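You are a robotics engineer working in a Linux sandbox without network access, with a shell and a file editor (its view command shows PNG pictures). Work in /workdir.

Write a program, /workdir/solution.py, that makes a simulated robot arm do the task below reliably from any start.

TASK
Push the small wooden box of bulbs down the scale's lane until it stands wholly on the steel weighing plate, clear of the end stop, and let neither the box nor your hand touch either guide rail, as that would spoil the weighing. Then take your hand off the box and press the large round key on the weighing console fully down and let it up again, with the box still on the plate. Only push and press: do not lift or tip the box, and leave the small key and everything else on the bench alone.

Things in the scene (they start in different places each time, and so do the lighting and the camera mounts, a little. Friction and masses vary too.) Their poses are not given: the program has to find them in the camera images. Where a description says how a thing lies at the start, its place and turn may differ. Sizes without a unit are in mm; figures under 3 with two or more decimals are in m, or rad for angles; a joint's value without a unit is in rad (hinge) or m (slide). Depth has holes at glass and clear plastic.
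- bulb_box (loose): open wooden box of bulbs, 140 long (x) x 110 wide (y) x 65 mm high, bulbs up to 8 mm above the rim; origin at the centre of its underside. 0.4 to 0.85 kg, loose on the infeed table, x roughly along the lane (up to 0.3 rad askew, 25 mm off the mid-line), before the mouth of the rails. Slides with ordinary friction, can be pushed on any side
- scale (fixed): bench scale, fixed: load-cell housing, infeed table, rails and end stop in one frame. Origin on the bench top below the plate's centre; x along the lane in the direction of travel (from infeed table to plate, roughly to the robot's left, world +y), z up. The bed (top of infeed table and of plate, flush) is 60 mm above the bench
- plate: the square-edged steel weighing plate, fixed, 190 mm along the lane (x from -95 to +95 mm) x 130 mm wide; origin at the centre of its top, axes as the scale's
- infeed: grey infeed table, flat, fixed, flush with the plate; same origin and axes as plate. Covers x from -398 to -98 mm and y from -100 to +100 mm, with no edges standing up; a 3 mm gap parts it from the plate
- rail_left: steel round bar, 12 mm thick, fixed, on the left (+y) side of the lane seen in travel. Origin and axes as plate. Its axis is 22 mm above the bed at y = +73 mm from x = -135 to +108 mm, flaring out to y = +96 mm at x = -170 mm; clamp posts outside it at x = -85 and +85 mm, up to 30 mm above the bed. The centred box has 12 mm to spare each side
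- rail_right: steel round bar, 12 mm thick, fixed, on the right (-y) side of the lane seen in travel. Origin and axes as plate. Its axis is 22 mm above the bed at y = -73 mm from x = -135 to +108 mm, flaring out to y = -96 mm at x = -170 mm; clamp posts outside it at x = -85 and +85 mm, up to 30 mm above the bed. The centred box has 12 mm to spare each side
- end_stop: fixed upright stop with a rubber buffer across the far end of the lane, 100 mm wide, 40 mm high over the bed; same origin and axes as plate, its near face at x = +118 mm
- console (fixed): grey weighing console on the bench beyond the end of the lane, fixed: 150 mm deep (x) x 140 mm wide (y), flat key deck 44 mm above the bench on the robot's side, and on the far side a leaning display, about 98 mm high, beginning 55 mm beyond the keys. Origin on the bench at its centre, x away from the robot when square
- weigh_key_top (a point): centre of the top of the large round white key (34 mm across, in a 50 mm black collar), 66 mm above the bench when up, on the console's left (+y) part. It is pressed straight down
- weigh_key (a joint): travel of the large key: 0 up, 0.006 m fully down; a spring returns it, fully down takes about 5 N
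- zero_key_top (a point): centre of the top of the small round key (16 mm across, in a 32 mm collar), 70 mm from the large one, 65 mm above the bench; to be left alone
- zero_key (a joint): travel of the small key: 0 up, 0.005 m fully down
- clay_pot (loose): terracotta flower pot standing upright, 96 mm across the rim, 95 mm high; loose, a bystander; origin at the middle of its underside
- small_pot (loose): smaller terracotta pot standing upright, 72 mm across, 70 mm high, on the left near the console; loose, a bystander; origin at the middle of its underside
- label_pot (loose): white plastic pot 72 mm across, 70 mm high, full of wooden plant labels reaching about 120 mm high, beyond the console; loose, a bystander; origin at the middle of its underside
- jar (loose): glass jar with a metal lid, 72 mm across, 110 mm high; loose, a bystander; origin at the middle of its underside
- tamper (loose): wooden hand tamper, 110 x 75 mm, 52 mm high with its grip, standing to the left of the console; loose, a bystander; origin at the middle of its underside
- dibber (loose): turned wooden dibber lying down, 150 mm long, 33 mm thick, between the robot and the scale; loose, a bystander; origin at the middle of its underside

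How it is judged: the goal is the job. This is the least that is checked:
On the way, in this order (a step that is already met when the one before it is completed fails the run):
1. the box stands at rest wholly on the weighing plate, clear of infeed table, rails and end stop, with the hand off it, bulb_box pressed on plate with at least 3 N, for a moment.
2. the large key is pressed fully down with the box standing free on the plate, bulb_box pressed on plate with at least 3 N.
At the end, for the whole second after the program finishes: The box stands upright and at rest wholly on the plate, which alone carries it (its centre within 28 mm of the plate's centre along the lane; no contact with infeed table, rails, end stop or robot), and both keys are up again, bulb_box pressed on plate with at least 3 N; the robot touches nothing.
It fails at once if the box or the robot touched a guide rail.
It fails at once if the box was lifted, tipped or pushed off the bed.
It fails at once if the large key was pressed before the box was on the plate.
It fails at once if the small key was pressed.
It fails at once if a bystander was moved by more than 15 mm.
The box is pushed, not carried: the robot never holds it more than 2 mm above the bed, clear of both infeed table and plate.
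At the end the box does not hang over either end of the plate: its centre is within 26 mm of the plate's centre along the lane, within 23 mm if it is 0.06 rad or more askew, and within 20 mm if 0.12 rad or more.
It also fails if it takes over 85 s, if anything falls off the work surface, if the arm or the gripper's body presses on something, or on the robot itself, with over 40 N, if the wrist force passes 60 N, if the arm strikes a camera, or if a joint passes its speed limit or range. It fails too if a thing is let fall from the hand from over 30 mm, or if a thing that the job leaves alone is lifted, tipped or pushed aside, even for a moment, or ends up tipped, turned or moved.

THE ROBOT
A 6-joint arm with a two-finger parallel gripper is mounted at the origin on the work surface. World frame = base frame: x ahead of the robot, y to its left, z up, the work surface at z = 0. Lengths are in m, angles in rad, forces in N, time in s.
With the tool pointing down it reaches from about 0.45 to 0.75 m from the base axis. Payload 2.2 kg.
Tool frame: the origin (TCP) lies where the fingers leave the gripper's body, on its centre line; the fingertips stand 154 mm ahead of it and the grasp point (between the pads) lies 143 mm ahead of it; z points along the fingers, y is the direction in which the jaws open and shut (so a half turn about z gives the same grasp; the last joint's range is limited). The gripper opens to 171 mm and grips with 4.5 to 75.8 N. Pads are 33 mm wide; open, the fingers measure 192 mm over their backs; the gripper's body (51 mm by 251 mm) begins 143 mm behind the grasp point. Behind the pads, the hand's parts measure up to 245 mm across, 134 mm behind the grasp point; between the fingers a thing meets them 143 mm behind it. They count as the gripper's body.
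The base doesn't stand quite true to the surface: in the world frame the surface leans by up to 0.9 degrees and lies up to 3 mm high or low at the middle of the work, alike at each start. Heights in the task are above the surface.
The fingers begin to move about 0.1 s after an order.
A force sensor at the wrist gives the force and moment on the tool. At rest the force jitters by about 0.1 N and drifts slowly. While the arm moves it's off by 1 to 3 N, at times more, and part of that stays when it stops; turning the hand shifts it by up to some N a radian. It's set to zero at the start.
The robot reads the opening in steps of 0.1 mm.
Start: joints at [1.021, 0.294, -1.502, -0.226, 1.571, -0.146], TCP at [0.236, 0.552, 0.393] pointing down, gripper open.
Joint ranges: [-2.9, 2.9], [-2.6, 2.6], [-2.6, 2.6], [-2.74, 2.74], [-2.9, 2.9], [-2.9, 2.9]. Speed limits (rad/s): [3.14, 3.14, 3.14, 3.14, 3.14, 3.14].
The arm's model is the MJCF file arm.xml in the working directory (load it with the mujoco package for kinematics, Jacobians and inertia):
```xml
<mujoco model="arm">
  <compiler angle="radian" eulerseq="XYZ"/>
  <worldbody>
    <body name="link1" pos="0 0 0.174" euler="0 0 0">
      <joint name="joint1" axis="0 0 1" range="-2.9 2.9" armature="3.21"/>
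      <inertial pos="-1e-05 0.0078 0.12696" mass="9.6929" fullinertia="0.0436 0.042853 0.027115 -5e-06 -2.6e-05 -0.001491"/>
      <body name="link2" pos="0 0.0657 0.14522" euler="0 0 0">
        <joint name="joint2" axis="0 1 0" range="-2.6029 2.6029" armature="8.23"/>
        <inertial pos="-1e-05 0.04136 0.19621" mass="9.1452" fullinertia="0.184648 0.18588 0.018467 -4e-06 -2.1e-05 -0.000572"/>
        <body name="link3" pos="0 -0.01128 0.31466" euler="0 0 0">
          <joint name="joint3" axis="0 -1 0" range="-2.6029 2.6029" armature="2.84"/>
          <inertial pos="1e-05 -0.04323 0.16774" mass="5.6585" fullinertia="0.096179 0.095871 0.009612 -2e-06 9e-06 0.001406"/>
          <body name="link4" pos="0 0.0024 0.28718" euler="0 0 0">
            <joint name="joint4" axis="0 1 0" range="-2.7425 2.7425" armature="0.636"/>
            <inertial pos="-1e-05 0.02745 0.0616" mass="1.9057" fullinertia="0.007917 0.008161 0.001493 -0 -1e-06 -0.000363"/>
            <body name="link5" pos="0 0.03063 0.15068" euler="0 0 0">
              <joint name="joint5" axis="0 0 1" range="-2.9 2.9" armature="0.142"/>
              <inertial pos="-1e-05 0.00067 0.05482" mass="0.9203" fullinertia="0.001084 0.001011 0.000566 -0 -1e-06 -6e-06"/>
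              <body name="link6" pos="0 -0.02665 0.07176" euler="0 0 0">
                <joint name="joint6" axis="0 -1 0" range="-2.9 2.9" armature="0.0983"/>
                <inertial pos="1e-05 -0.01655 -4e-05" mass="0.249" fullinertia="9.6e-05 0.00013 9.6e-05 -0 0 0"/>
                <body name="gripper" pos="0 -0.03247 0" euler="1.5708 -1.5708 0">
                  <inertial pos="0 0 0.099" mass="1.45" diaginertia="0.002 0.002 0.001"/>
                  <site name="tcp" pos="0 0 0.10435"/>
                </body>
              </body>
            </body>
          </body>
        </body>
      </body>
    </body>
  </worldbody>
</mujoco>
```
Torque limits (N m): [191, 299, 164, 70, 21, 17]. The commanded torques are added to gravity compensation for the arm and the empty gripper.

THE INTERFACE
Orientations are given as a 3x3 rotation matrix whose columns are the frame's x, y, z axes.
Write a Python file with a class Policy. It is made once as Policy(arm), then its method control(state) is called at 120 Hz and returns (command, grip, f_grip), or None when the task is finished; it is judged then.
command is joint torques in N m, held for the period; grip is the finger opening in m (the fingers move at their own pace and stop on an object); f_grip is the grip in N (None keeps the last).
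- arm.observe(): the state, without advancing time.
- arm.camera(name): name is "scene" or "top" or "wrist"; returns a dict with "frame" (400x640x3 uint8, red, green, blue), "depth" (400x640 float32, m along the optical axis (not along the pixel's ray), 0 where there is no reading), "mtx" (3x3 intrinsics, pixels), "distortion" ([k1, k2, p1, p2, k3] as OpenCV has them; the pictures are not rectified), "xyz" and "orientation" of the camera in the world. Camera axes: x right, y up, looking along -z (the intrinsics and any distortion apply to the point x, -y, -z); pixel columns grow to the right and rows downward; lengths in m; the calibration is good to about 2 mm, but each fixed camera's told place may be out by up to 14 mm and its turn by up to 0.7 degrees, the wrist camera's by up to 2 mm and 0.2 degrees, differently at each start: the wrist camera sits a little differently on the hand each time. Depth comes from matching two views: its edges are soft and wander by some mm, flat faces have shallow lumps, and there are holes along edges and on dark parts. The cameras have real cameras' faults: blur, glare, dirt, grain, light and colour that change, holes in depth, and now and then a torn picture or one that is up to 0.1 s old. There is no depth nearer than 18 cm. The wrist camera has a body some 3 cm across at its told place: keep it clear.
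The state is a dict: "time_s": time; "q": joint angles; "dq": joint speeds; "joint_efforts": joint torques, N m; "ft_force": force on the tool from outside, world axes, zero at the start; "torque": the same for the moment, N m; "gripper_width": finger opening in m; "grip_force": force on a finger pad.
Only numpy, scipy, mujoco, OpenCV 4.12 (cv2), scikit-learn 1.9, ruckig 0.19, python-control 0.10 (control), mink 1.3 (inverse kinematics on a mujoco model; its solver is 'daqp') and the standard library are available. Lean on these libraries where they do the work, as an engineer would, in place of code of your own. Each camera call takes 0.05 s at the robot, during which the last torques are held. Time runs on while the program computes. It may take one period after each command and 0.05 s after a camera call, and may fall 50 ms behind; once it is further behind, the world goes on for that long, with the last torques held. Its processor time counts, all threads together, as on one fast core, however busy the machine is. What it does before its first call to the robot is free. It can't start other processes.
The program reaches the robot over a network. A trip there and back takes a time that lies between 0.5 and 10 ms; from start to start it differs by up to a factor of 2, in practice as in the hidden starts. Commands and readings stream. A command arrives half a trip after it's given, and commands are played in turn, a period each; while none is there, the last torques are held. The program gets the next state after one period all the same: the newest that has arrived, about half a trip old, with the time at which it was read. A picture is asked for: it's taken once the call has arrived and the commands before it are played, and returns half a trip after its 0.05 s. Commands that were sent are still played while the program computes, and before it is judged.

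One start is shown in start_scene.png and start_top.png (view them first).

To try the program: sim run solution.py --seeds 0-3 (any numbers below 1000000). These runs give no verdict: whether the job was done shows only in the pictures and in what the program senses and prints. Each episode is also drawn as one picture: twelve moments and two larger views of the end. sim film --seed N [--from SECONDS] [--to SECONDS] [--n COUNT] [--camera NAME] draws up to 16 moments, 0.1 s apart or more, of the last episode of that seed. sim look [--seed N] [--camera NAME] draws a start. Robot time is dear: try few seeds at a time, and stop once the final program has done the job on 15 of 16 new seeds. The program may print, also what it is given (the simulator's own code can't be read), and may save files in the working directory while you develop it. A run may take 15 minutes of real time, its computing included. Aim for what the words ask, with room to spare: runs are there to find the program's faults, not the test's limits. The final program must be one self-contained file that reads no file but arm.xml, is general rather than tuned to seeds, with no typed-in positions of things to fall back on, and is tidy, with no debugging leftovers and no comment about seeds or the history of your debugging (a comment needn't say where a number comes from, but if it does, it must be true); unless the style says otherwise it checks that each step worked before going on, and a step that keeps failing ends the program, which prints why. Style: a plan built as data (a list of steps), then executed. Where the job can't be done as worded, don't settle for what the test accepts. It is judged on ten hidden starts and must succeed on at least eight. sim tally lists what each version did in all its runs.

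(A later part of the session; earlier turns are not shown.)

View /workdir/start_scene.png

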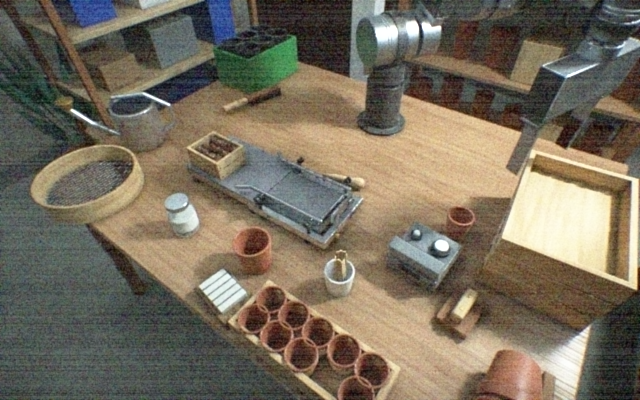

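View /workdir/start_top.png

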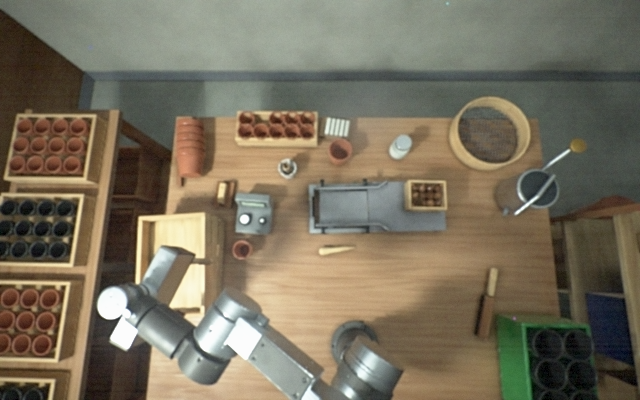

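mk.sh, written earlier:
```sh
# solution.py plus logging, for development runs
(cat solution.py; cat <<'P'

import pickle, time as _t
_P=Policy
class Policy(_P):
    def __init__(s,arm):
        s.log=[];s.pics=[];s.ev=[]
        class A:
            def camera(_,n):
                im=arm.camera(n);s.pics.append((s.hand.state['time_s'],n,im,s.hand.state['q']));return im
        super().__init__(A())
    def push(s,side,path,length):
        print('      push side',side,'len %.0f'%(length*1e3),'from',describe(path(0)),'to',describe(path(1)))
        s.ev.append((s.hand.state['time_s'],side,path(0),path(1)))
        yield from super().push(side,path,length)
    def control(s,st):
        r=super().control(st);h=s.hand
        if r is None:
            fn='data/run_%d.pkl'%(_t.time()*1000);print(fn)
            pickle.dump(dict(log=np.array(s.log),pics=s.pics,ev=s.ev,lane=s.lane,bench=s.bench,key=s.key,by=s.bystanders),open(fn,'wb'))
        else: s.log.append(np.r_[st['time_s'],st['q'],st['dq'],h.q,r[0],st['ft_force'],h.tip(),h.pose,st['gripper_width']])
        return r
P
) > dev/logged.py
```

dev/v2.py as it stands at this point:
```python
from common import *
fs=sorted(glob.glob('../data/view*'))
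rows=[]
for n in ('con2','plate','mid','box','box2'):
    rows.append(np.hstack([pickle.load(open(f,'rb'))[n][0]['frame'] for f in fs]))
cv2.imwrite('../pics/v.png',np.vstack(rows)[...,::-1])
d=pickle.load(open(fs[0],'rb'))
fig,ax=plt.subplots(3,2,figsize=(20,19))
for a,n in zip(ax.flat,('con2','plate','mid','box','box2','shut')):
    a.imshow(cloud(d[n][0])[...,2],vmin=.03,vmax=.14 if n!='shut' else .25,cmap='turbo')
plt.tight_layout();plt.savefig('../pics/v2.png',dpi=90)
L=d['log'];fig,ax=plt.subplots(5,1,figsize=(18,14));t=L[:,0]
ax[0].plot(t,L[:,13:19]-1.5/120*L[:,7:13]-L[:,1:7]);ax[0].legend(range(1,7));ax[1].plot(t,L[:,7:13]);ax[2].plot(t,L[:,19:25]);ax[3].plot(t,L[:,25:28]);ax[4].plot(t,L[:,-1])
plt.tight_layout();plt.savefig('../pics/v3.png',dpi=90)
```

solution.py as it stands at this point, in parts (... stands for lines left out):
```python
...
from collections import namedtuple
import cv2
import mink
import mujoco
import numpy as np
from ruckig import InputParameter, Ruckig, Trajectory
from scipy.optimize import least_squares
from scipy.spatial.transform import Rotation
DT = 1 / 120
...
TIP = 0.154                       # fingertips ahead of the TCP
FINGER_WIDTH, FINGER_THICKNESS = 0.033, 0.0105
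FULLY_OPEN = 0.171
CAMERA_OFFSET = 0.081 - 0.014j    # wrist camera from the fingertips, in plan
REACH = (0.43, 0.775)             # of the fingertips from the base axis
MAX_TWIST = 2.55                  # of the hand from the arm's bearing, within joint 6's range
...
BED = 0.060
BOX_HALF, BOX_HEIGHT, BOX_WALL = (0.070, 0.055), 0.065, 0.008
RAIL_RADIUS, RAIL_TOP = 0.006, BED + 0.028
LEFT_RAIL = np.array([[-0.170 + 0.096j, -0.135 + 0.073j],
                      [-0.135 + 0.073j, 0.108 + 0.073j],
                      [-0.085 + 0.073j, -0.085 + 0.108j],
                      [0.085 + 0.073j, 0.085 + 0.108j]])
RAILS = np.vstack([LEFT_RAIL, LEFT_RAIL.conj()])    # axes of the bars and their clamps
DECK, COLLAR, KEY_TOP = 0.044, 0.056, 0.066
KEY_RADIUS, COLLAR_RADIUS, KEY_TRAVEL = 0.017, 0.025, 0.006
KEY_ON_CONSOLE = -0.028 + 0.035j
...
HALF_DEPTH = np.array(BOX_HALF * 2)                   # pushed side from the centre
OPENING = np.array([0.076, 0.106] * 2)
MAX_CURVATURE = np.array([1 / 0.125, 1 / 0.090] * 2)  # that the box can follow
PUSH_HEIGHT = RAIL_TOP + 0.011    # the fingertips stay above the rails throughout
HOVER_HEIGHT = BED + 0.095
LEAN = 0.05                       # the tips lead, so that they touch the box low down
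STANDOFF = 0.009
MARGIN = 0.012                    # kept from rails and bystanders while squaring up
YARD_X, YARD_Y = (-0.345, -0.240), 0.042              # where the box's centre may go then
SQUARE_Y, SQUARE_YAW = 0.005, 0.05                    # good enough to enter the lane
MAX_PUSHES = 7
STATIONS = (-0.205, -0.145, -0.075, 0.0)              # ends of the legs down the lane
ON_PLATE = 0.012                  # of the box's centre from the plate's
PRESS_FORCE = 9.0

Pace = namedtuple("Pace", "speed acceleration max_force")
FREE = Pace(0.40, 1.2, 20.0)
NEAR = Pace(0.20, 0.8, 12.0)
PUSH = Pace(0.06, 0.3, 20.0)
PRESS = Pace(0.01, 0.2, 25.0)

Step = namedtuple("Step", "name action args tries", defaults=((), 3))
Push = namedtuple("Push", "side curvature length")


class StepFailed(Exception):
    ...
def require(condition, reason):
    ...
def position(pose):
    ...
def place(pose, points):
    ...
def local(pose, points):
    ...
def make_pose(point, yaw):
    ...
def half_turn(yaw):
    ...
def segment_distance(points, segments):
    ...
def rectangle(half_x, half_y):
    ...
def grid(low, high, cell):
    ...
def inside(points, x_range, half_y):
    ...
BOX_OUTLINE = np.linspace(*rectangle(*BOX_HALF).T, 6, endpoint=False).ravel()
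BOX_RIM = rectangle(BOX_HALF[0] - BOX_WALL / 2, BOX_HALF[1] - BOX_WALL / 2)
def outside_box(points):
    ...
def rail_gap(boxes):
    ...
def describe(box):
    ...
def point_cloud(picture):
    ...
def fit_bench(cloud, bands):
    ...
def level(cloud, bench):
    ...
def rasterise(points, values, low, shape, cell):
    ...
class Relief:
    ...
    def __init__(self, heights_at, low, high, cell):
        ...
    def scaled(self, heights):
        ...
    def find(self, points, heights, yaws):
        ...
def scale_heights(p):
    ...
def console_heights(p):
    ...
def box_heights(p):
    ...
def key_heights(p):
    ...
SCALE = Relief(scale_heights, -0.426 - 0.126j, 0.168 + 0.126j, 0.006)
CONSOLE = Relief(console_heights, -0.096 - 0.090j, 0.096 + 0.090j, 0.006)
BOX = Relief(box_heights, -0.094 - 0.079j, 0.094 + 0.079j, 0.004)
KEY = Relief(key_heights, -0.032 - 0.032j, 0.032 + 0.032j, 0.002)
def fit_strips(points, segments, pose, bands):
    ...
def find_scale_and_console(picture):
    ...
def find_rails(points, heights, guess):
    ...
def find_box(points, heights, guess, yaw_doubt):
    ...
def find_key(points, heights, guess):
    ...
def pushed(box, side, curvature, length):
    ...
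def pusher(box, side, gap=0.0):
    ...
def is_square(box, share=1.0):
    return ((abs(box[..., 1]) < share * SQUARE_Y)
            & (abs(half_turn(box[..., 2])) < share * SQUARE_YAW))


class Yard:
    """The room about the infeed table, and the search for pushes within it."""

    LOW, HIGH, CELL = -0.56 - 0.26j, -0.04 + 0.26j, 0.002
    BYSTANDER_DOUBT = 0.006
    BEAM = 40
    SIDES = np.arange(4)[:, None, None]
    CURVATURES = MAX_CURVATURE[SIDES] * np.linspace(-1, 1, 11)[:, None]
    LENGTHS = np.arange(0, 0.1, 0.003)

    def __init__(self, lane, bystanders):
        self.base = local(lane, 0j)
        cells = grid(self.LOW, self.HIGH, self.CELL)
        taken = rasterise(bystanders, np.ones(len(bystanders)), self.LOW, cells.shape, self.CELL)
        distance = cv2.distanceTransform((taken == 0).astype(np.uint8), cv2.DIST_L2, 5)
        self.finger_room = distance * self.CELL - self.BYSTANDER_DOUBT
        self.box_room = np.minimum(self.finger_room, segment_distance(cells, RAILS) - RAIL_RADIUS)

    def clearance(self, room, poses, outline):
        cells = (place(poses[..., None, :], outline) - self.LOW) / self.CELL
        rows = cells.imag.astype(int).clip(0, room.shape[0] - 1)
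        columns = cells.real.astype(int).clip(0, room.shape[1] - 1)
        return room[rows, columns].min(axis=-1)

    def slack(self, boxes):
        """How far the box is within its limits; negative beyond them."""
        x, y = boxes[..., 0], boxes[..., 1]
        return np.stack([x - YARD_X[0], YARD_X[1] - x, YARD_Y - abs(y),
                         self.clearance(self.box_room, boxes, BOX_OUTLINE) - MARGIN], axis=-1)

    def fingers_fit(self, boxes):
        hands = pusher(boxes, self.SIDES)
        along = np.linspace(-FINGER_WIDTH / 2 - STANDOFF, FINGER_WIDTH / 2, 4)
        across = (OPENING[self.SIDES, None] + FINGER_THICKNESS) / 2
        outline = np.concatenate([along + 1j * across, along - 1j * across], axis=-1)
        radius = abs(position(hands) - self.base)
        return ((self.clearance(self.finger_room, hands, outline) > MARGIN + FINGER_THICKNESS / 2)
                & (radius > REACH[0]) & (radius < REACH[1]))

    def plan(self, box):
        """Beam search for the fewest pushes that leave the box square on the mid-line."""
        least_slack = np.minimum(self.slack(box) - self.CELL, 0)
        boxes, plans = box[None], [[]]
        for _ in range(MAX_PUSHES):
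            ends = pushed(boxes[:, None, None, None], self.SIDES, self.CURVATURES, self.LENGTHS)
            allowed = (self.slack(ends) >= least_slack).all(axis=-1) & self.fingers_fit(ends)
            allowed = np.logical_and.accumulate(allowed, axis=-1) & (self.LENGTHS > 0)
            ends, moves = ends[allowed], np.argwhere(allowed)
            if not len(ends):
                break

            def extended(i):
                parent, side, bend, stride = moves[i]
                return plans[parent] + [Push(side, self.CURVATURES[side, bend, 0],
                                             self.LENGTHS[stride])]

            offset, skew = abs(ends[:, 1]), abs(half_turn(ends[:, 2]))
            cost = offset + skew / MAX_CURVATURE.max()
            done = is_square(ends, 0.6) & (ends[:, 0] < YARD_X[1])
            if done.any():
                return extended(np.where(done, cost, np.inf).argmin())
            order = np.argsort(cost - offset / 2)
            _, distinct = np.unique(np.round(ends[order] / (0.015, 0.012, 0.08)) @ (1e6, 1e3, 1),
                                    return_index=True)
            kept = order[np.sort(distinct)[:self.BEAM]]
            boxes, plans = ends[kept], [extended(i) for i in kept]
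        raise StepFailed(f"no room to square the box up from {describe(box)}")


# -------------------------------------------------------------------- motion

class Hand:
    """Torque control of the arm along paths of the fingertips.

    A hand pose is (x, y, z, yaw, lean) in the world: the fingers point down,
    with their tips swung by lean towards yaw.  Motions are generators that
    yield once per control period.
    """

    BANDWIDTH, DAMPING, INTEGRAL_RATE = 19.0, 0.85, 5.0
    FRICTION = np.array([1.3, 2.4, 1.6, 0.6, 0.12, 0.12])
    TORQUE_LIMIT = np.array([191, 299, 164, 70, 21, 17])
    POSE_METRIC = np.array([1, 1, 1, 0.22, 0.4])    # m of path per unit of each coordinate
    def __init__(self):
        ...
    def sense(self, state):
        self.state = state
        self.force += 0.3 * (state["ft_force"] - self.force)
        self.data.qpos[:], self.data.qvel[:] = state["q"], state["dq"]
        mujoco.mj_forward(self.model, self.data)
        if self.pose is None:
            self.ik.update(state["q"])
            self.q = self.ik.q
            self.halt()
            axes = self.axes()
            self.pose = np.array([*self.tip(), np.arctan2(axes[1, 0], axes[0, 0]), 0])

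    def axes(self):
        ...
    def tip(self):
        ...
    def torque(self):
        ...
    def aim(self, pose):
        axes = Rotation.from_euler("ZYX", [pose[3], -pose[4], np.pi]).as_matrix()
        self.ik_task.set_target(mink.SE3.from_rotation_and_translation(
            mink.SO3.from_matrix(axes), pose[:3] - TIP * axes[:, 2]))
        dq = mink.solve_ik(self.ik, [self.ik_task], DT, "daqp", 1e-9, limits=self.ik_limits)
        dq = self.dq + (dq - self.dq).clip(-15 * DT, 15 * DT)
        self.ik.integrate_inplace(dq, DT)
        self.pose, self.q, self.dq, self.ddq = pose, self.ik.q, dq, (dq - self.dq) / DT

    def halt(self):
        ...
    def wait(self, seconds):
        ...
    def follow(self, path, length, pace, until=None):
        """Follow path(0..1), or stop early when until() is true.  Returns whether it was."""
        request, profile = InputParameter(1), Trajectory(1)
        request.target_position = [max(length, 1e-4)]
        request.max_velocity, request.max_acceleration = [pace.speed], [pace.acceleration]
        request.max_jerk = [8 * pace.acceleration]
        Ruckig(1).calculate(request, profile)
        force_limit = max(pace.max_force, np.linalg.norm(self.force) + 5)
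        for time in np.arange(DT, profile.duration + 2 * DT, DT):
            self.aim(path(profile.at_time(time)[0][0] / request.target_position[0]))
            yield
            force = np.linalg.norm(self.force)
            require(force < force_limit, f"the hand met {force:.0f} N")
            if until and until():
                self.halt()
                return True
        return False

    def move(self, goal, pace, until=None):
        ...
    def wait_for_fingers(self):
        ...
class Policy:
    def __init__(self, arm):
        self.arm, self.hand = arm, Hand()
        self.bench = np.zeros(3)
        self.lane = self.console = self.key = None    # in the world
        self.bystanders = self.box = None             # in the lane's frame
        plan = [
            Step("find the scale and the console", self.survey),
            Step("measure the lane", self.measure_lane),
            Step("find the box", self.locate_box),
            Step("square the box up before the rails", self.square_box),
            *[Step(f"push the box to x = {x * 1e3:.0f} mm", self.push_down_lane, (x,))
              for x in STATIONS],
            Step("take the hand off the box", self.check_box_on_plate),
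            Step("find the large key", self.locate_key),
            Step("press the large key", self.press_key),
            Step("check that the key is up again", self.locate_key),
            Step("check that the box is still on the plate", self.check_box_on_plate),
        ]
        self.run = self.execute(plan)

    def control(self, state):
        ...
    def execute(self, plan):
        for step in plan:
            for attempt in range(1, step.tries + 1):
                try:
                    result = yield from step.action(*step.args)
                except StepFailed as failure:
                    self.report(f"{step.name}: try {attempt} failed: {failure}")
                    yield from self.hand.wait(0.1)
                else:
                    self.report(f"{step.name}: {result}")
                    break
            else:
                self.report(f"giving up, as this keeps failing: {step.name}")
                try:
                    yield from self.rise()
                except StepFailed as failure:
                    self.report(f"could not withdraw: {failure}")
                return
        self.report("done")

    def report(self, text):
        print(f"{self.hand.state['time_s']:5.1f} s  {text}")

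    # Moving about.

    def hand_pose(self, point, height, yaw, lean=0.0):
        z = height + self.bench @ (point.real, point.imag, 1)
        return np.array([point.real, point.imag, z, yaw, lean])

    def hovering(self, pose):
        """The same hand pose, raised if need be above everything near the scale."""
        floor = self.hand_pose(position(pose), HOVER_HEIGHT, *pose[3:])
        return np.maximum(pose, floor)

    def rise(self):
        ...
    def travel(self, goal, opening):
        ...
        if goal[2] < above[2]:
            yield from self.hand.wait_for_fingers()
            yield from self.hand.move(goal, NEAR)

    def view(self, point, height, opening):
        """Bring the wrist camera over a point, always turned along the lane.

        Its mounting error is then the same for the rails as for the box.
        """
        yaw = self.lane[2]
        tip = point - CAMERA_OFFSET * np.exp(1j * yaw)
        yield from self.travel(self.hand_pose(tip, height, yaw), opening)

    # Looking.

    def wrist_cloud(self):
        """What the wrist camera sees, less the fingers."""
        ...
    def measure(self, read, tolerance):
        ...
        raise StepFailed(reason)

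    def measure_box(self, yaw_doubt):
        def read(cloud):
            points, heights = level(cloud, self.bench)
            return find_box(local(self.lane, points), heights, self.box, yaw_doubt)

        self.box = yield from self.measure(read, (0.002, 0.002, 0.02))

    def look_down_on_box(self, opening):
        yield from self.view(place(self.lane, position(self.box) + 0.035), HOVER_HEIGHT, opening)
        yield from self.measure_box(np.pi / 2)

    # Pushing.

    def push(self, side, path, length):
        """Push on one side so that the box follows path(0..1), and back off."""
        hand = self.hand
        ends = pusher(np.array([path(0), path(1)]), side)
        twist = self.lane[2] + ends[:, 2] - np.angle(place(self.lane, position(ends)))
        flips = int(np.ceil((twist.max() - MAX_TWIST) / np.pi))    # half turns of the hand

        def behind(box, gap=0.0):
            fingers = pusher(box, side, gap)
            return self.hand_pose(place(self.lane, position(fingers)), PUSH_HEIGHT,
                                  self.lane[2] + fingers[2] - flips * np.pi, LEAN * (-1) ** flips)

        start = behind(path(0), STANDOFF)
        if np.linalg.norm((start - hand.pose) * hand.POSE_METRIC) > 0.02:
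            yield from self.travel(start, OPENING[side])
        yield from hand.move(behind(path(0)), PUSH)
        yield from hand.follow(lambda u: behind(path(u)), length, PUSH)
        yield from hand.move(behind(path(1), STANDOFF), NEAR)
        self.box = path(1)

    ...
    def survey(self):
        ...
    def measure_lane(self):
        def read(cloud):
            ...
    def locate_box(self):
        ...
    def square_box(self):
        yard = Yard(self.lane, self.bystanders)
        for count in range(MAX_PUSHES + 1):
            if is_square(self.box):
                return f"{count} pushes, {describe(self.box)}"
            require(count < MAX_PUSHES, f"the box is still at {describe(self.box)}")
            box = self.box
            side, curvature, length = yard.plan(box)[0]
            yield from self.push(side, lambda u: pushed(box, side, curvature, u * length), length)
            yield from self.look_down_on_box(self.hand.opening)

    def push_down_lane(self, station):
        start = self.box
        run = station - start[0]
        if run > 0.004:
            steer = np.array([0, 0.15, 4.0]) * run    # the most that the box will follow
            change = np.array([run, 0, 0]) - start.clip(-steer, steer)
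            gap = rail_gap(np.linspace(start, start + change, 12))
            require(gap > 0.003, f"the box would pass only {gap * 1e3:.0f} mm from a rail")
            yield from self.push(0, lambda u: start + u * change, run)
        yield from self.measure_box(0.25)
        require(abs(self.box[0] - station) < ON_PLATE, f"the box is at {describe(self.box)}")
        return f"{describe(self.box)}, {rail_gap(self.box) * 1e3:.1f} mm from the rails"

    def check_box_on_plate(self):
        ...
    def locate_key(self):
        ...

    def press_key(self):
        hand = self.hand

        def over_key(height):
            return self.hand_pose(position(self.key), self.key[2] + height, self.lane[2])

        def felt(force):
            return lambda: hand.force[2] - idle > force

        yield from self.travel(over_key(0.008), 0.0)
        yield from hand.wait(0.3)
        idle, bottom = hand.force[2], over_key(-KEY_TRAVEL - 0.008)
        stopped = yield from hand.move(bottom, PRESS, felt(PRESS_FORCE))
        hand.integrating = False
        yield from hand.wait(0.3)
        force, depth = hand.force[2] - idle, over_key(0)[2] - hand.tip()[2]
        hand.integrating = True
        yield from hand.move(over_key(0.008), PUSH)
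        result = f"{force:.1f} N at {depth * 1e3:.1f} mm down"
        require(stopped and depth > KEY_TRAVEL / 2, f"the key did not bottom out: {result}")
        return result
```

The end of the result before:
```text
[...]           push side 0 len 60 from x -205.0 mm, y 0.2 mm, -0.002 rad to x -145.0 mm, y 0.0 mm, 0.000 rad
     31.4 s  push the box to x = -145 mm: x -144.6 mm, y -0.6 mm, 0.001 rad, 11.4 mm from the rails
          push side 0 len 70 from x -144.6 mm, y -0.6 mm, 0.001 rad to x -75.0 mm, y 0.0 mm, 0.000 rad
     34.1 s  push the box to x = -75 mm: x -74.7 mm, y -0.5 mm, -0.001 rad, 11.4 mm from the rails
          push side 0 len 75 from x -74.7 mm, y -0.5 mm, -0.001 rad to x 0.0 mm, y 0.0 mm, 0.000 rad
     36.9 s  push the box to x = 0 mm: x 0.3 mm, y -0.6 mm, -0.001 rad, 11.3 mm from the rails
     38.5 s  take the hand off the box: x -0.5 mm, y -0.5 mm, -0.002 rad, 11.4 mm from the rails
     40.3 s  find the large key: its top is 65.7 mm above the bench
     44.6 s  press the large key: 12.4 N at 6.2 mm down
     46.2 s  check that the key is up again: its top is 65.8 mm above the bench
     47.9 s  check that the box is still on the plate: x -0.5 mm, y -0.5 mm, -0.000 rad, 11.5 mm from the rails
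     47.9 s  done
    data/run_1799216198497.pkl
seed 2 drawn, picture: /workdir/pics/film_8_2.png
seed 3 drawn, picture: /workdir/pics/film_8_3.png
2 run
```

```bash
cd /workdir; cat > dev/p.py <<'E'
import sys,pickle,numpy as np
import matplotlib; matplotlib.use('Agg'); import matplotlib.pyplot as plt
d=pickle.load(open(sys.argv[1],'rb'));L=d['log'];t=L[:,0]
fig,ax=plt.subplots(5,1,figsize=(20,16))
ax[0].plot(t,(L[:,31:34]-L[:,28:31])*1e3);ax[0].set_ylim(-8,8);ax[1].plot(t,L[:,7:13]);ax[2].plot(t,L[:,19:25]);ax[2].set_ylim(-30,30);ax[3].plot(t,L[:,25:28]);ax[3].set_ylim(-15,20)
m=L[:,30]<.08;ax[4].plot(L[m,30]*1e3,L[m,27],'.-')
for a in ax:a.grid()
print(L[:,1:7].min(0),L[:,1:7].max(0))
plt.tight_layout();plt.savefig('pics/v.png',dpi=90)
E
python dev/p.py data/run_1799216198497.pkl
```

View /workdir/pics/v.png

View /workdir/pics/film_8_3.png

```text
[-0.83177901 -0.14223304 -2.31984355 -0.93476247  1.54330126 -2.3092029 ] [ 1.02069043  0.7640258  -1.14477614 -0.21983611  1.62269984  0.51533949]
```

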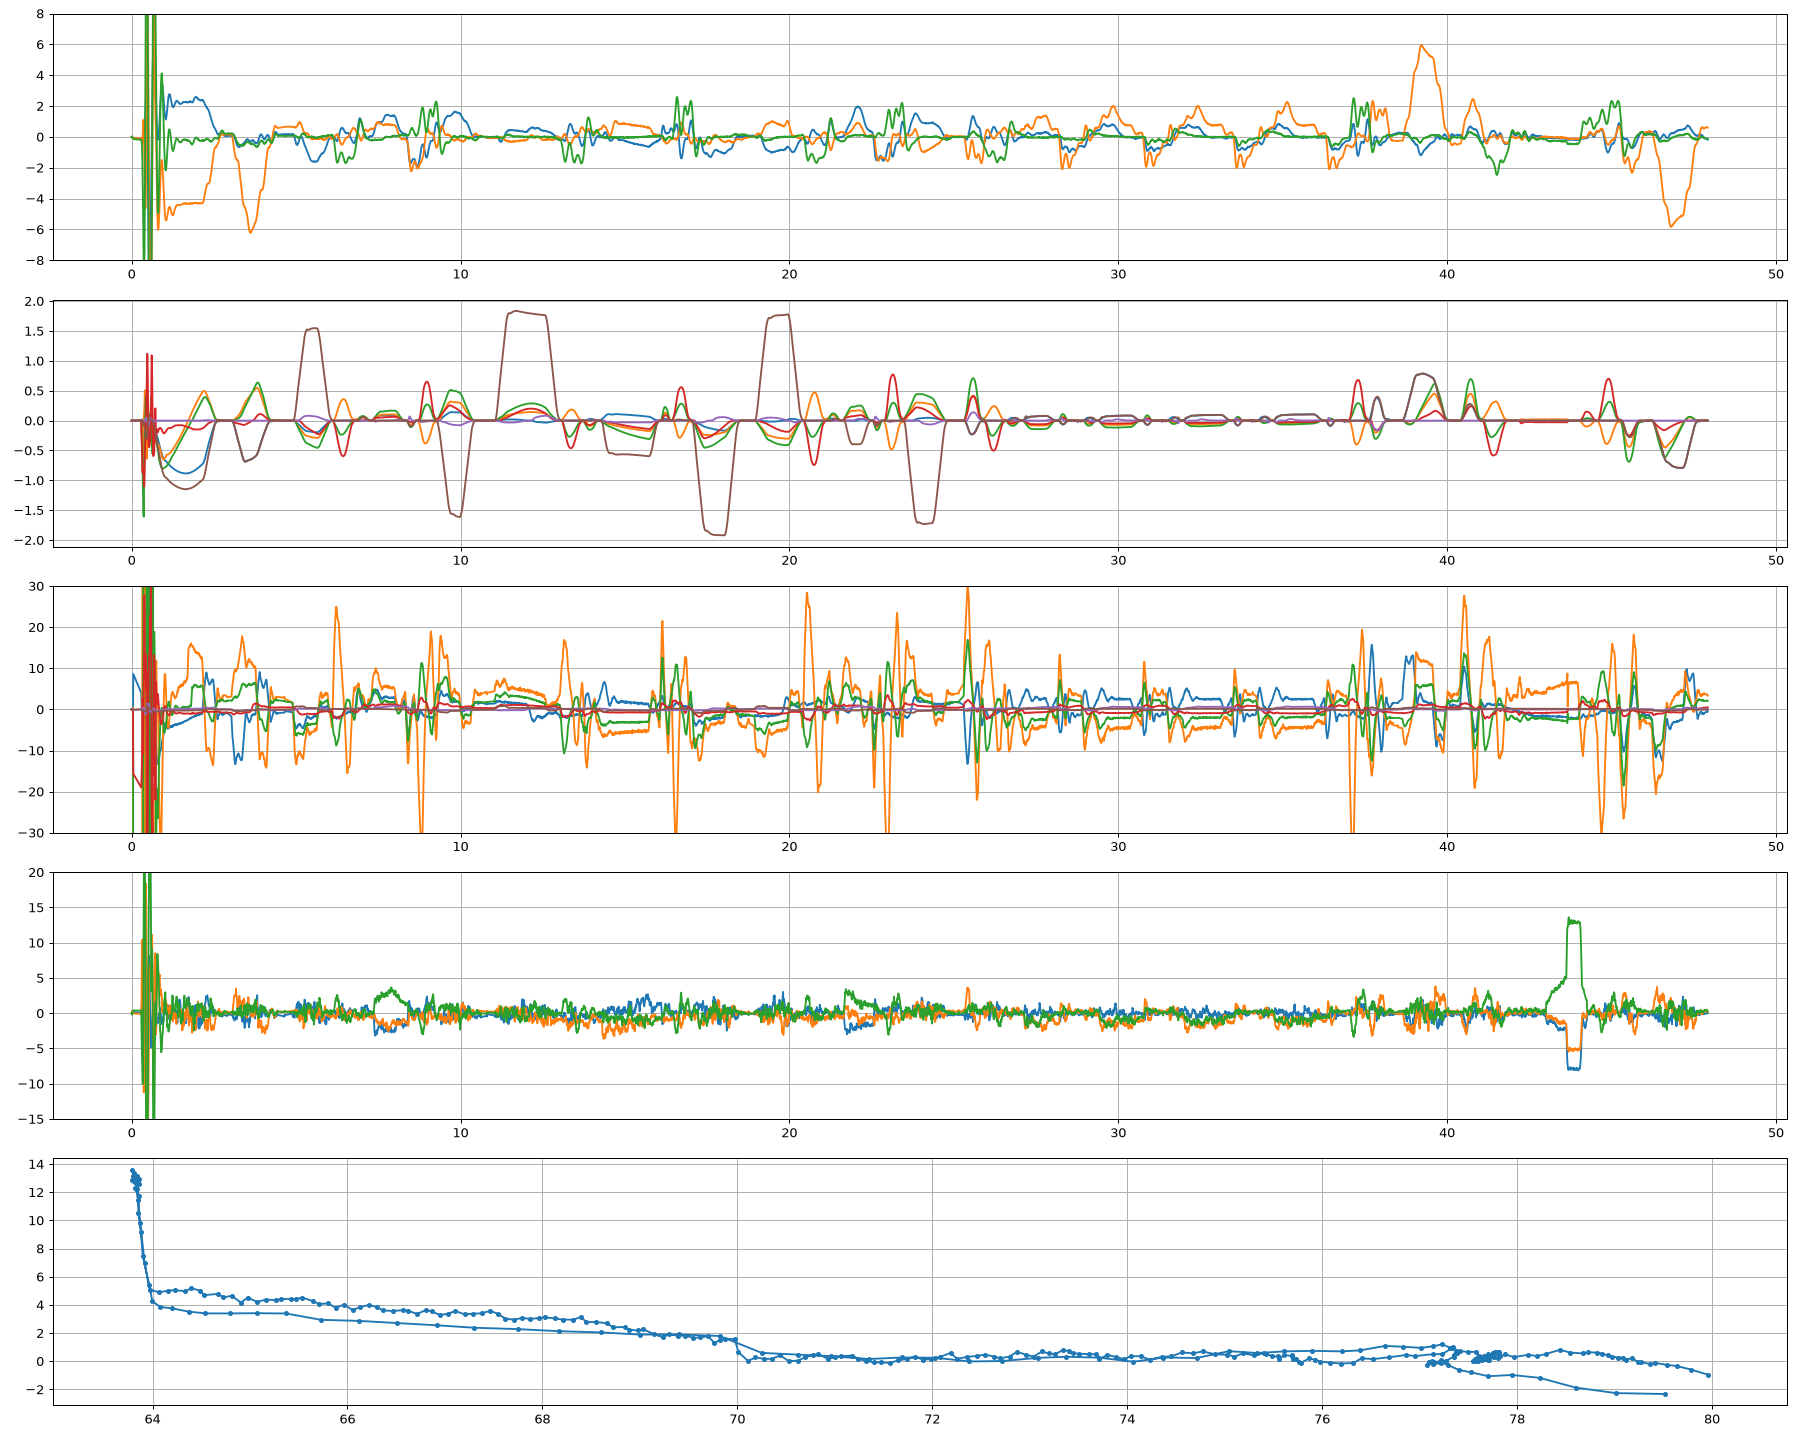

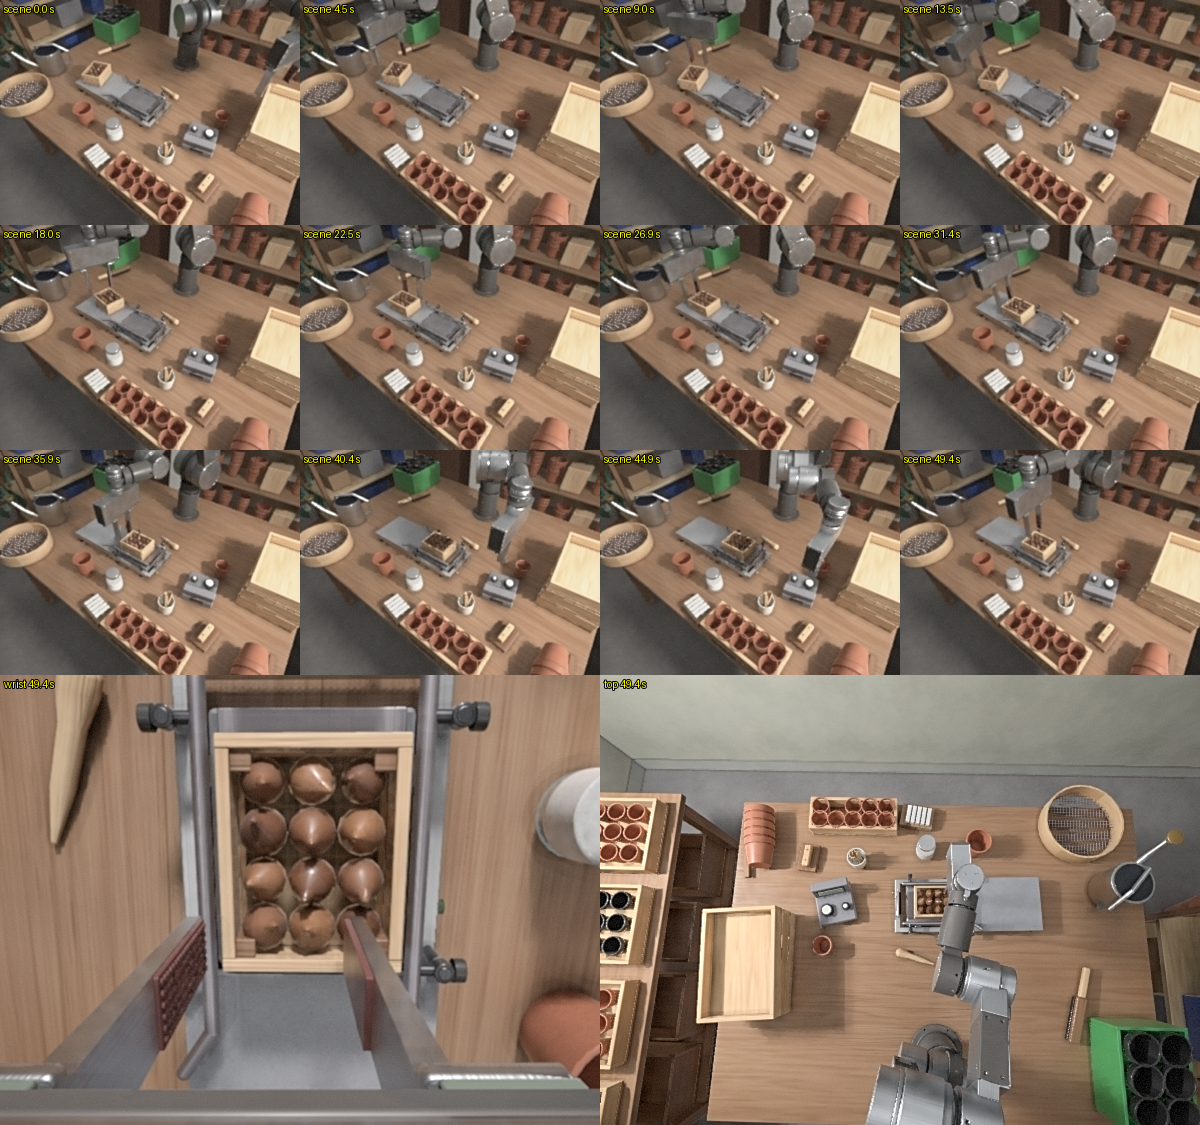

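```bash
cd /workdir; python - <<'E'
s=open('solution.py').read()
def rep(a,b):
    global s
    assert s.count(a)==1,(s.count(a),a)
    s=s.replace(a,b)
rep('''    A hand pose is (x, y, z, yaw, lean) in the world: the fingers point down,
    with their tips swung by lean towards yaw.  Motions are generators that
    yield once per control period.''','''    A hand pose is (x, y, z, yaw, pitch, roll) of the fingertips in the world;
    with no pitch or roll the fingers point down.  Motions are generators that
    yield once per control period.''')
rep("np.array([1, 1, 1, 0.22, 0.4])    # m of path per unit of each coordinate","np.array([1, 1, 1, 0.22, 0.4, 0.4])    # m of path per unit of each coordinate\n    DOWN = np.diag([1.0, -1.0, -1.0])")
rep('''            axes = self.axes()
            self.pose = np.array([*self.tip(), np.arctan2(axes[1, 0], axes[0, 0]), 0])
''','''            angles = Rotation.from_matrix(self.axes() @ self.DOWN).as_euler("ZYX")
            self.pose = np.concatenate([self.tip(), angles])
''')
rep('''Rotation.from_euler("ZYX", [pose[3], -pose[4], np.pi]).as_matrix()''','''Rotation.from_euler("ZYX", pose[3:]).as_matrix() @ self.DOWN''')
rep("        dq = self.dq + (dq - self.dq).clip(-15 * DT, 15 * DT)\n","")
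rep('''    def hand_pose(self, point, height, yaw, lean=0.0):
        z = height + self.bench @ (point.real, point.imag, 1)
        return np.array([point.real, point.imag, z, yaw, lean])
''','''    def hand_pose(self, point, height, yaw, lean=0.0):
        """Fingers down, their tips swung by lean towards yaw."""
        z = height + self.bench @ (point.real, point.imag, 1)
        return np.array([point.real, point.imag, z, yaw, -lean, 0])
''')
rep('''        floor = self.hand_pose(position(pose), HOVER_HEIGHT, *pose[3:])
        return np.maximum(pose, floor)
''','''        raised = pose.copy()
        raised[2] = max(pose[2], HOVER_HEIGHT + self.bench @ (*pose[:2], 1))
        return raised
''')
rep('''        Its mounting error is then the same for the rails as for the box.
        """
        yaw = self.lane[2]
        tip = point - CAMERA_OFFSET * np.exp(1j * yaw)
''','''        Its mounting error is then the same for the rails as for the box.  A
        retry looks from a little aside, in case glare spoiled the picture.
        """
        yaw = self.lane[2]
        aside = (0, 0.015j, -0.015j)[self.failures % 3]
        tip = point + (aside - CAMERA_OFFSET) * np.exp(1j * yaw)
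''')
rep('''            for attempt in range(1, step.tries + 1):
                try:
                    result = yield from step.action(*step.args)
                except StepFailed as failure:
                    self.report(f"{step.name}: try {attempt} failed: {failure}")
                    yield from self.hand.wait(0.1)
''','''            self.failures = 0
            while self.failures < step.tries:
                try:
                    result = yield from step.action(*step.args)
                except StepFailed as failure:
                    self.failures += 1
                    self.report(f"{step.name}: try {self.failures} failed: {failure}")
                    yield from self.hand.wait(0.1)
''')
rep('''        self.bystanders = self.box = None             # in the lane's frame
''','''        self.bystanders = self.box = None             # in the lane's frame
        self.box_seen = False                         # since it was last pushed
        self.failures = 0                             # of the current step
''')
rep('''(0.002, 0.002, 0.02))
''','''(0.002, 0.002, 0.02))
        self.box_seen = True
''')
rep('''        start = behind(path(0), STANDOFF)
''','''        self.box_seen = False
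        start = behind(path(0), STANDOFF)
''')
rep('''        for count in range(MAX_PUSHES + 1):
''','''        for count in range(MAX_PUSHES + 1):
            if not self.box_seen:
                yield from self.look_down_on_box(self.hand.opening)
''')
rep('''u * length), length)
            yield from self.look_down_on_box(self.hand.opening)
''','''u * length), length)
''')
rep('''    def push_down_lane(self, station):
''','''    def push_down_lane(self, station):
        if not self.box_seen:
            yield from self.look_down_on_box(OPENING[0])
''')
rep('''            yield from self.push(0, lambda u: start + u * change, run)
        yield from self.measure_box(0.25)
''','''            yield from self.push(0, lambda u: start + u * change, run)
            yield from self.measure_box(0.25)
''')
a=s.index("        def felt(force):")
s=s[:a]+'''        yield from self.travel(over_key(0.008), 0.0)
        yield from hand.wait(0.3)
        idle, touch = hand.force[2], hand.tip()[2]

        def bottomed_out():
            nonlocal touch
            if hand.force[2] - idle < TOUCH_FORCE:
                touch = hand.tip()[2]
            return hand.force[2] - idle > PRESS_FORCE

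        stopped = yield from hand.move(over_key(-KEY_TRAVEL - 0.006), PRESS, bottomed_out)
        hand.integrating = False
        yield from hand.wait(0.3)
        hand.integrating = True
        force, travel = hand.force[2] - idle, touch - hand.tip()[2]
        yield from hand.move(over_key(0.008), PUSH)
        result = f"stopped by {force:.1f} N after {travel * 1e3:.1f} mm of felt travel"
        require(stopped and travel > KEY_TRAVEL / 2, f"the key did not bottom out: {result}")
        return result
'''
rep("PRESS_FORCE = 9.0","TOUCH_FORCE, PRESS_FORCE = 1.2, 8.5")
rep("PRESS = Pace(0.01,","PRESS = Pace(0.008,")
rep('''        for time in np.arange(DT, profile.duration + 2 * DT, DT):
            self.aim(path(profile.at_time(time)[0][0] / request.target_position[0]))
''','''        for time in np.arange(0, profile.duration + 2 * DT, DT):
            self.aim(path(profile.at_time(time)[0][0] / request.target_position[0]))
''')
open('solution.py','w').write(s)
E
sed -i 's/L\[:,31:34\]/L[:,31:34]/' dev/p.py; sh dev/mk.sh; sim run dev/logged.py --seeds 11,26,34,1
```

```text
seed 11: ran (48.47 s, 1.27 s of it while the program computed)
  peaks (forces smoothed over 0.04 s; joint_speed as a share of its limit): {'wrist_N': 13.54, 'joint_speed': 0.64}
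  printed:
      0.1 s  find the scale and the console: lane at x 509.0 mm, y 41.0 mm, 1.421 rad, console at x 554.9 mm, y 325.1 mm, -0.240 rad
      2.5 s  measure the lane: x 527.3 mm, y 38.1 mm, 1.400 rad
      4.2 s  find the box: x -271.3 mm, y 0.7 mm, 1.512 rad
          push side 1 len 81 from x -271.3 mm, y 0.7 mm, 1.512 rad to x -339.7 mm, y 38.8 mm, 0.612 rad
          push side 3 len 54 from x -340.0 mm, y 37.8 mm, 0.614 rad to x -320.5 mm, y -12.0 mm, 0.134 rad
          push side 1 len 12 from x -319.9 mm, y -12.7 mm, 0.137 rad to x -320.8 mm, y -0.7 mm, 0.004 rad
     22.9 s  square the box up before the rails: 3 pushes, x -320.2 mm, y -2.8 mm, 0.009 rad
          push side 0 len 115 from x -320.2 mm, y -2.8 mm, 0.009 rad to x -205.0 mm, y 0.0 mm, 0.000 rad
     27.8 s  push the box to x = -205 mm: x -206.3 mm, y 0.1 mm, 0.001 rad, 12.0 mm from the rails
          push side 0 len 61 from x -206.3 mm, y 0.1 mm, 0.001 rad to x -145.0 mm, y 0.0 mm, 0.000 rad
     30.4 s  push the box to x = -145 mm: x -146.1 mm, y -0.5 mm, 0.000 rad, 11.5 mm from the rails
          push side 0 len 71 from x -146.1 mm, y -0.5 mm, 0.000 rad to x -75.0 mm, y 0.0 mm, 0.000 rad
     33.2 s  push the box to x = -75 mm: x -76.1 mm, y -0.5 mm, 0.000 rad, 11.5 mm from the rails
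          push side 0 len 76 from x -76.1 mm, y -0.5 mm, 0.000 rad to x 0.0 mm, y 0.0 mm, 0.000 rad
     36.0 s  push the box to x = 0 mm: x -1.3 mm, y 0.3 mm, 0.000 rad, 11.7 mm from the rails
     37.7 s  take the hand off the box: x -2.2 mm, y 0.2 mm, -0.001 rad, 11.7 mm from the rails
     39.4 s  find the large key: its top is 65.8 mm above the bench
     43.7 s  press the large key: stopped by 10.8 N after 5.9 mm of felt travel
     45.3 s  check that the key is up again: its top is 65.8 mm above the bench
     47.0 s  check that the box is still on the plate: x -2.2 mm, y 0.3 mm, -0.001 rad, 11.7 mm from the rails
     47.0 s  done
    data/run_1799216346045.pkl
seed 26: ran (35.55 s, 0.87 s of it while the program computed)
  peaks (forces smoothed over 0.04 s; joint_speed as a share of its limit): {'wrist_N': 13.22, 'joint_speed': 0.55}
  printed:
      0.1 s  find the scale and the console: lane at x 526.6 mm, y 21.5 mm, 1.631 rad, console at x 400.2 mm, y 423.0 mm, -0.000 rad
      2.6 s  measure the lane: x 543.9 mm, y 17.0 mm, 1.643 rad
      4.2 s  find the box: x -262.0 mm, y 7.1 mm, 0.039 rad
          push side 3 len 6 from x -262.0 mm, y 7.1 mm, 0.039 rad to x -261.9 mm, y 1.1 mm, -0.001 rad
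     10.1 s  square the box up before the rails: 1 pushes, x -261.7 mm, y 2.1 mm, 0.002 rad
          push side 0 len 57 from x -261.7 mm, y 2.1 mm, 0.002 rad to x -205.0 mm, y 0.0 mm, 0.000 rad
     14.0 s  push the box to x = -205 mm: x -206.2 mm, y -0.2 mm, -0.003 rad, 11.7 mm from the rails
          push side 0 len 61 from x -206.2 mm, y -0.2 mm, -0.003 rad to x -145.0 mm, y 0.0 mm, 0.000 rad
     16.6 s  push the box to x = -145 mm: x -146.1 mm, y -0.4 mm, -0.004 rad, 11.3 mm from the rails
          push side 0 len 71 from x -146.1 mm, y -0.4 mm, -0.004 rad to x -75.0 mm, y 0.0 mm, 0.000 rad
     19.4 s  push the box to x = -75 mm: x -76.2 mm, y -0.5 mm, -0.003 rad, 11.3 mm from the rails
          push side 0 len 76 from x -76.2 mm, y -0.5 mm, -0.003 rad to x 0.0 mm, y 0.0 mm, 0.000 rad
     22.2 s  push the box to x = 0 mm: x -1.1 mm, y -0.5 mm, -0.003 rad, 11.3 mm from the rails
     23.8 s  take the hand off the box: x -2.1 mm, y -0.3 mm, -0.002 rad, 11.6 mm from the rails
     25.9 s  find the large key: its top is 65.7 mm above the bench
     30.4 s  press the large key: stopped by 10.5 N after 6.1 mm of felt travel
     32.0 s  check that the key is up again: its top is 65.7 mm above the bench
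     34.0 s  check that the box is still on the plate: x -2.1 mm, y -0.3 mm, -0.002 rad, 11.6 mm from the rails
     34.0 s  done
    data/run_1799216333567.pkl
seed 34: ran (47.26 s, 1.5 s of it while the program computed)
  peaks (forces smoothed over 0.04 s; joint_speed as a share of its limit): {'wrist_N': 13.64, 'joint_speed': 0.63}
  printed:
      0.1 s  find the scale and the console: lane at x 518.4 mm, y 57.5 mm, 1.631 rad, console at x 469.4 mm, y 380.4 mm, -0.080 rad
      2.6 s  measure the lane: x 519.9 mm, y 68.6 mm, 1.626 rad
      4.3 s  find the box: x -255.3 mm, y -0.6 mm, 1.529 rad
          push side 1 len 87 from x -255.3 mm, y -0.6 mm, 1.529 rad to x -327.6 mm, y 41.4 mm, 0.562 rad
          push side 3 len 45 from x -328.9 mm, y 41.4 mm, 0.565 rad to x -315.1 mm, y -1.0 mm, 0.065 rad
          push side 0 len 15 from x -315.2 mm, y -0.5 mm, 0.071 rad to x -300.2 mm, y -0.0 mm, -0.001 rad
     21.6 s  square the box up before the rails: 3 pushes, x -302.1 mm, y 0.1 mm, 0.001 rad
          push side 0 len 97 from x -302.1 mm, y 0.1 mm, 0.001 rad to x -205.0 mm, y 0.0 mm, 0.000 rad
     26.2 s  push the box to x = -205 mm: x -205.6 mm, y 0.1 mm, 0.002 rad, 11.7 mm from the rails
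          push side 0 len 61 from x -205.6 mm, y 0.1 mm, 0.002 rad to x -145.0 mm, y 0.0 mm, 0.000 rad
     28.8 s  push the box to x = -145 mm: x -145.7 mm, y -0.2 mm, 0.002 rad, 11.8 mm from the rails
          push side 0 len 71 from x -145.7 mm, y -0.2 mm, 0.002 rad to x -75.0 mm, y 0.0 mm, 0.000 rad
     31.6 s  push the box to x = -75 mm: x -75.8 mm, y -0.2 mm, 0.002 rad, 11.7 mm from the rails
          push side 0 len 76 from x -75.8 mm, y -0.2 mm, 0.002 rad to x 0.0 mm, y 0.0 mm, 0.000 rad
     34.4 s  push the box to x = 0 mm: x -0.8 mm, y -0.3 mm, 0.001 rad, 11.6 mm from the rails
     36.0 s  take the hand off the box: x -1.6 mm, y -0.4 mm, 0.003 rad, 11.4 mm from the rails
     37.8 s  find the large key: its top is 65.6 mm above the bench
     42.4 s  press the large key: stopped by 10.9 N after 6.0 mm of felt travel
     44.0 s  check that the key is up again: its top is 65.5 mm above the bench
     45.8 s  check that the box is still on the plate: x -1.6 mm, y -0.4 mm, 0.003 rad, 11.4 mm from the rails
     45.8 s  done
    data/run_1799216343937.pkl
seed 1: ran (42.38 s, 1.12 s of it while the program computed)
  peaks (forces smoothed over 0.04 s; joint_speed as a share of its limit): {'wrist_N': 12.85, 'joint_speed': 0.55}
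  printed:
      0.1 s  find the scale and the console: lane at x 534.3 mm, y 93.7 mm, 1.751 rad, console at x 507.6 mm, y 365.9 mm, 0.240 rad
      2.5 s  measure the lane: x 544.3 mm, y 75.4 mm, 1.733 rad
      4.2 s  find the box: x -248.8 mm, y 8.6 mm, -0.281 rad
          push side 2 len 87 from x -248.8 mm, y 8.6 mm, -0.281 rad to x -334.7 mm, y 20.9 mm, -0.002 rad
          push side 3 len 21 from x -334.9 mm, y 21.2 mm, -0.002 rad to x -335.0 mm, y 0.2 mm, -0.002 rad
     16.8 s  square the box up before the rails: 2 pushes, x -335.1 mm, y 2.2 mm, 0.004 rad
          push side 0 len 130 from x -335.1 mm, y 2.2 mm, 0.004 rad to x -205.0 mm, y 0.0 mm, 0.000 rad
     21.9 s  push the box to x = -205 mm: x -205.5 mm, y 0.3 mm, 0.002 rad, 11.6 mm from the rails
          push side 0 len 60 from x -205.5 mm, y 0.3 mm, 0.002 rad to x -145.0 mm, y 0.0 mm, 0.000 rad
     24.5 s  push the box to x = -145 mm: x -145.4 mm, y -0.3 mm, 0.000 rad, 11.7 mm from the rails
          push side 0 len 70 from x -145.4 mm, y -0.3 mm, 0.000 rad to x -75.0 mm, y 0.0 mm, 0.000 rad
     27.2 s  push the box to x = -75 mm: x -75.5 mm, y -0.4 mm, 0.000 rad, 11.6 mm from the rails
          push side 0 len 76 from x -75.5 mm, y -0.4 mm, 0.000 rad to x 0.0 mm, y 0.0 mm, 0.000 rad
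     30.1 s  push the box to x = 0 mm: x -0.5 mm, y -0.5 mm, -0.000 rad, 11.5 mm from the rails
     31.7 s  take the hand off the box: x -1.5 mm, y -0.5 mm, 0.003 rad, 11.3 mm from the rails
     33.3 s  find the large key: its top is 65.8 mm above the bench
     37.7 s  press the large key: stopped by 10.5 N after 6.0 mm of felt travel
     39.3 s  check that the key is up again: its top is 65.8 mm above the bench
     40.9 s  check that the box is still on the plate: x -1.4 mm, y -0.4 mm, 0.002 rad, 11.4 mm from the rails
     40.9 s  done
    data/run_1799216340103.pkl
seed 1 drawn, picture: /workdir/pics/film_12_1.png
seed 11 drawn, picture: /workdir/pics/film_12_11.png
seed 26 drawn, picture: /workdir/pics/film_12_26.png
seed 34 drawn, picture: /workdir/pics/film_12_34.png
4 run
```

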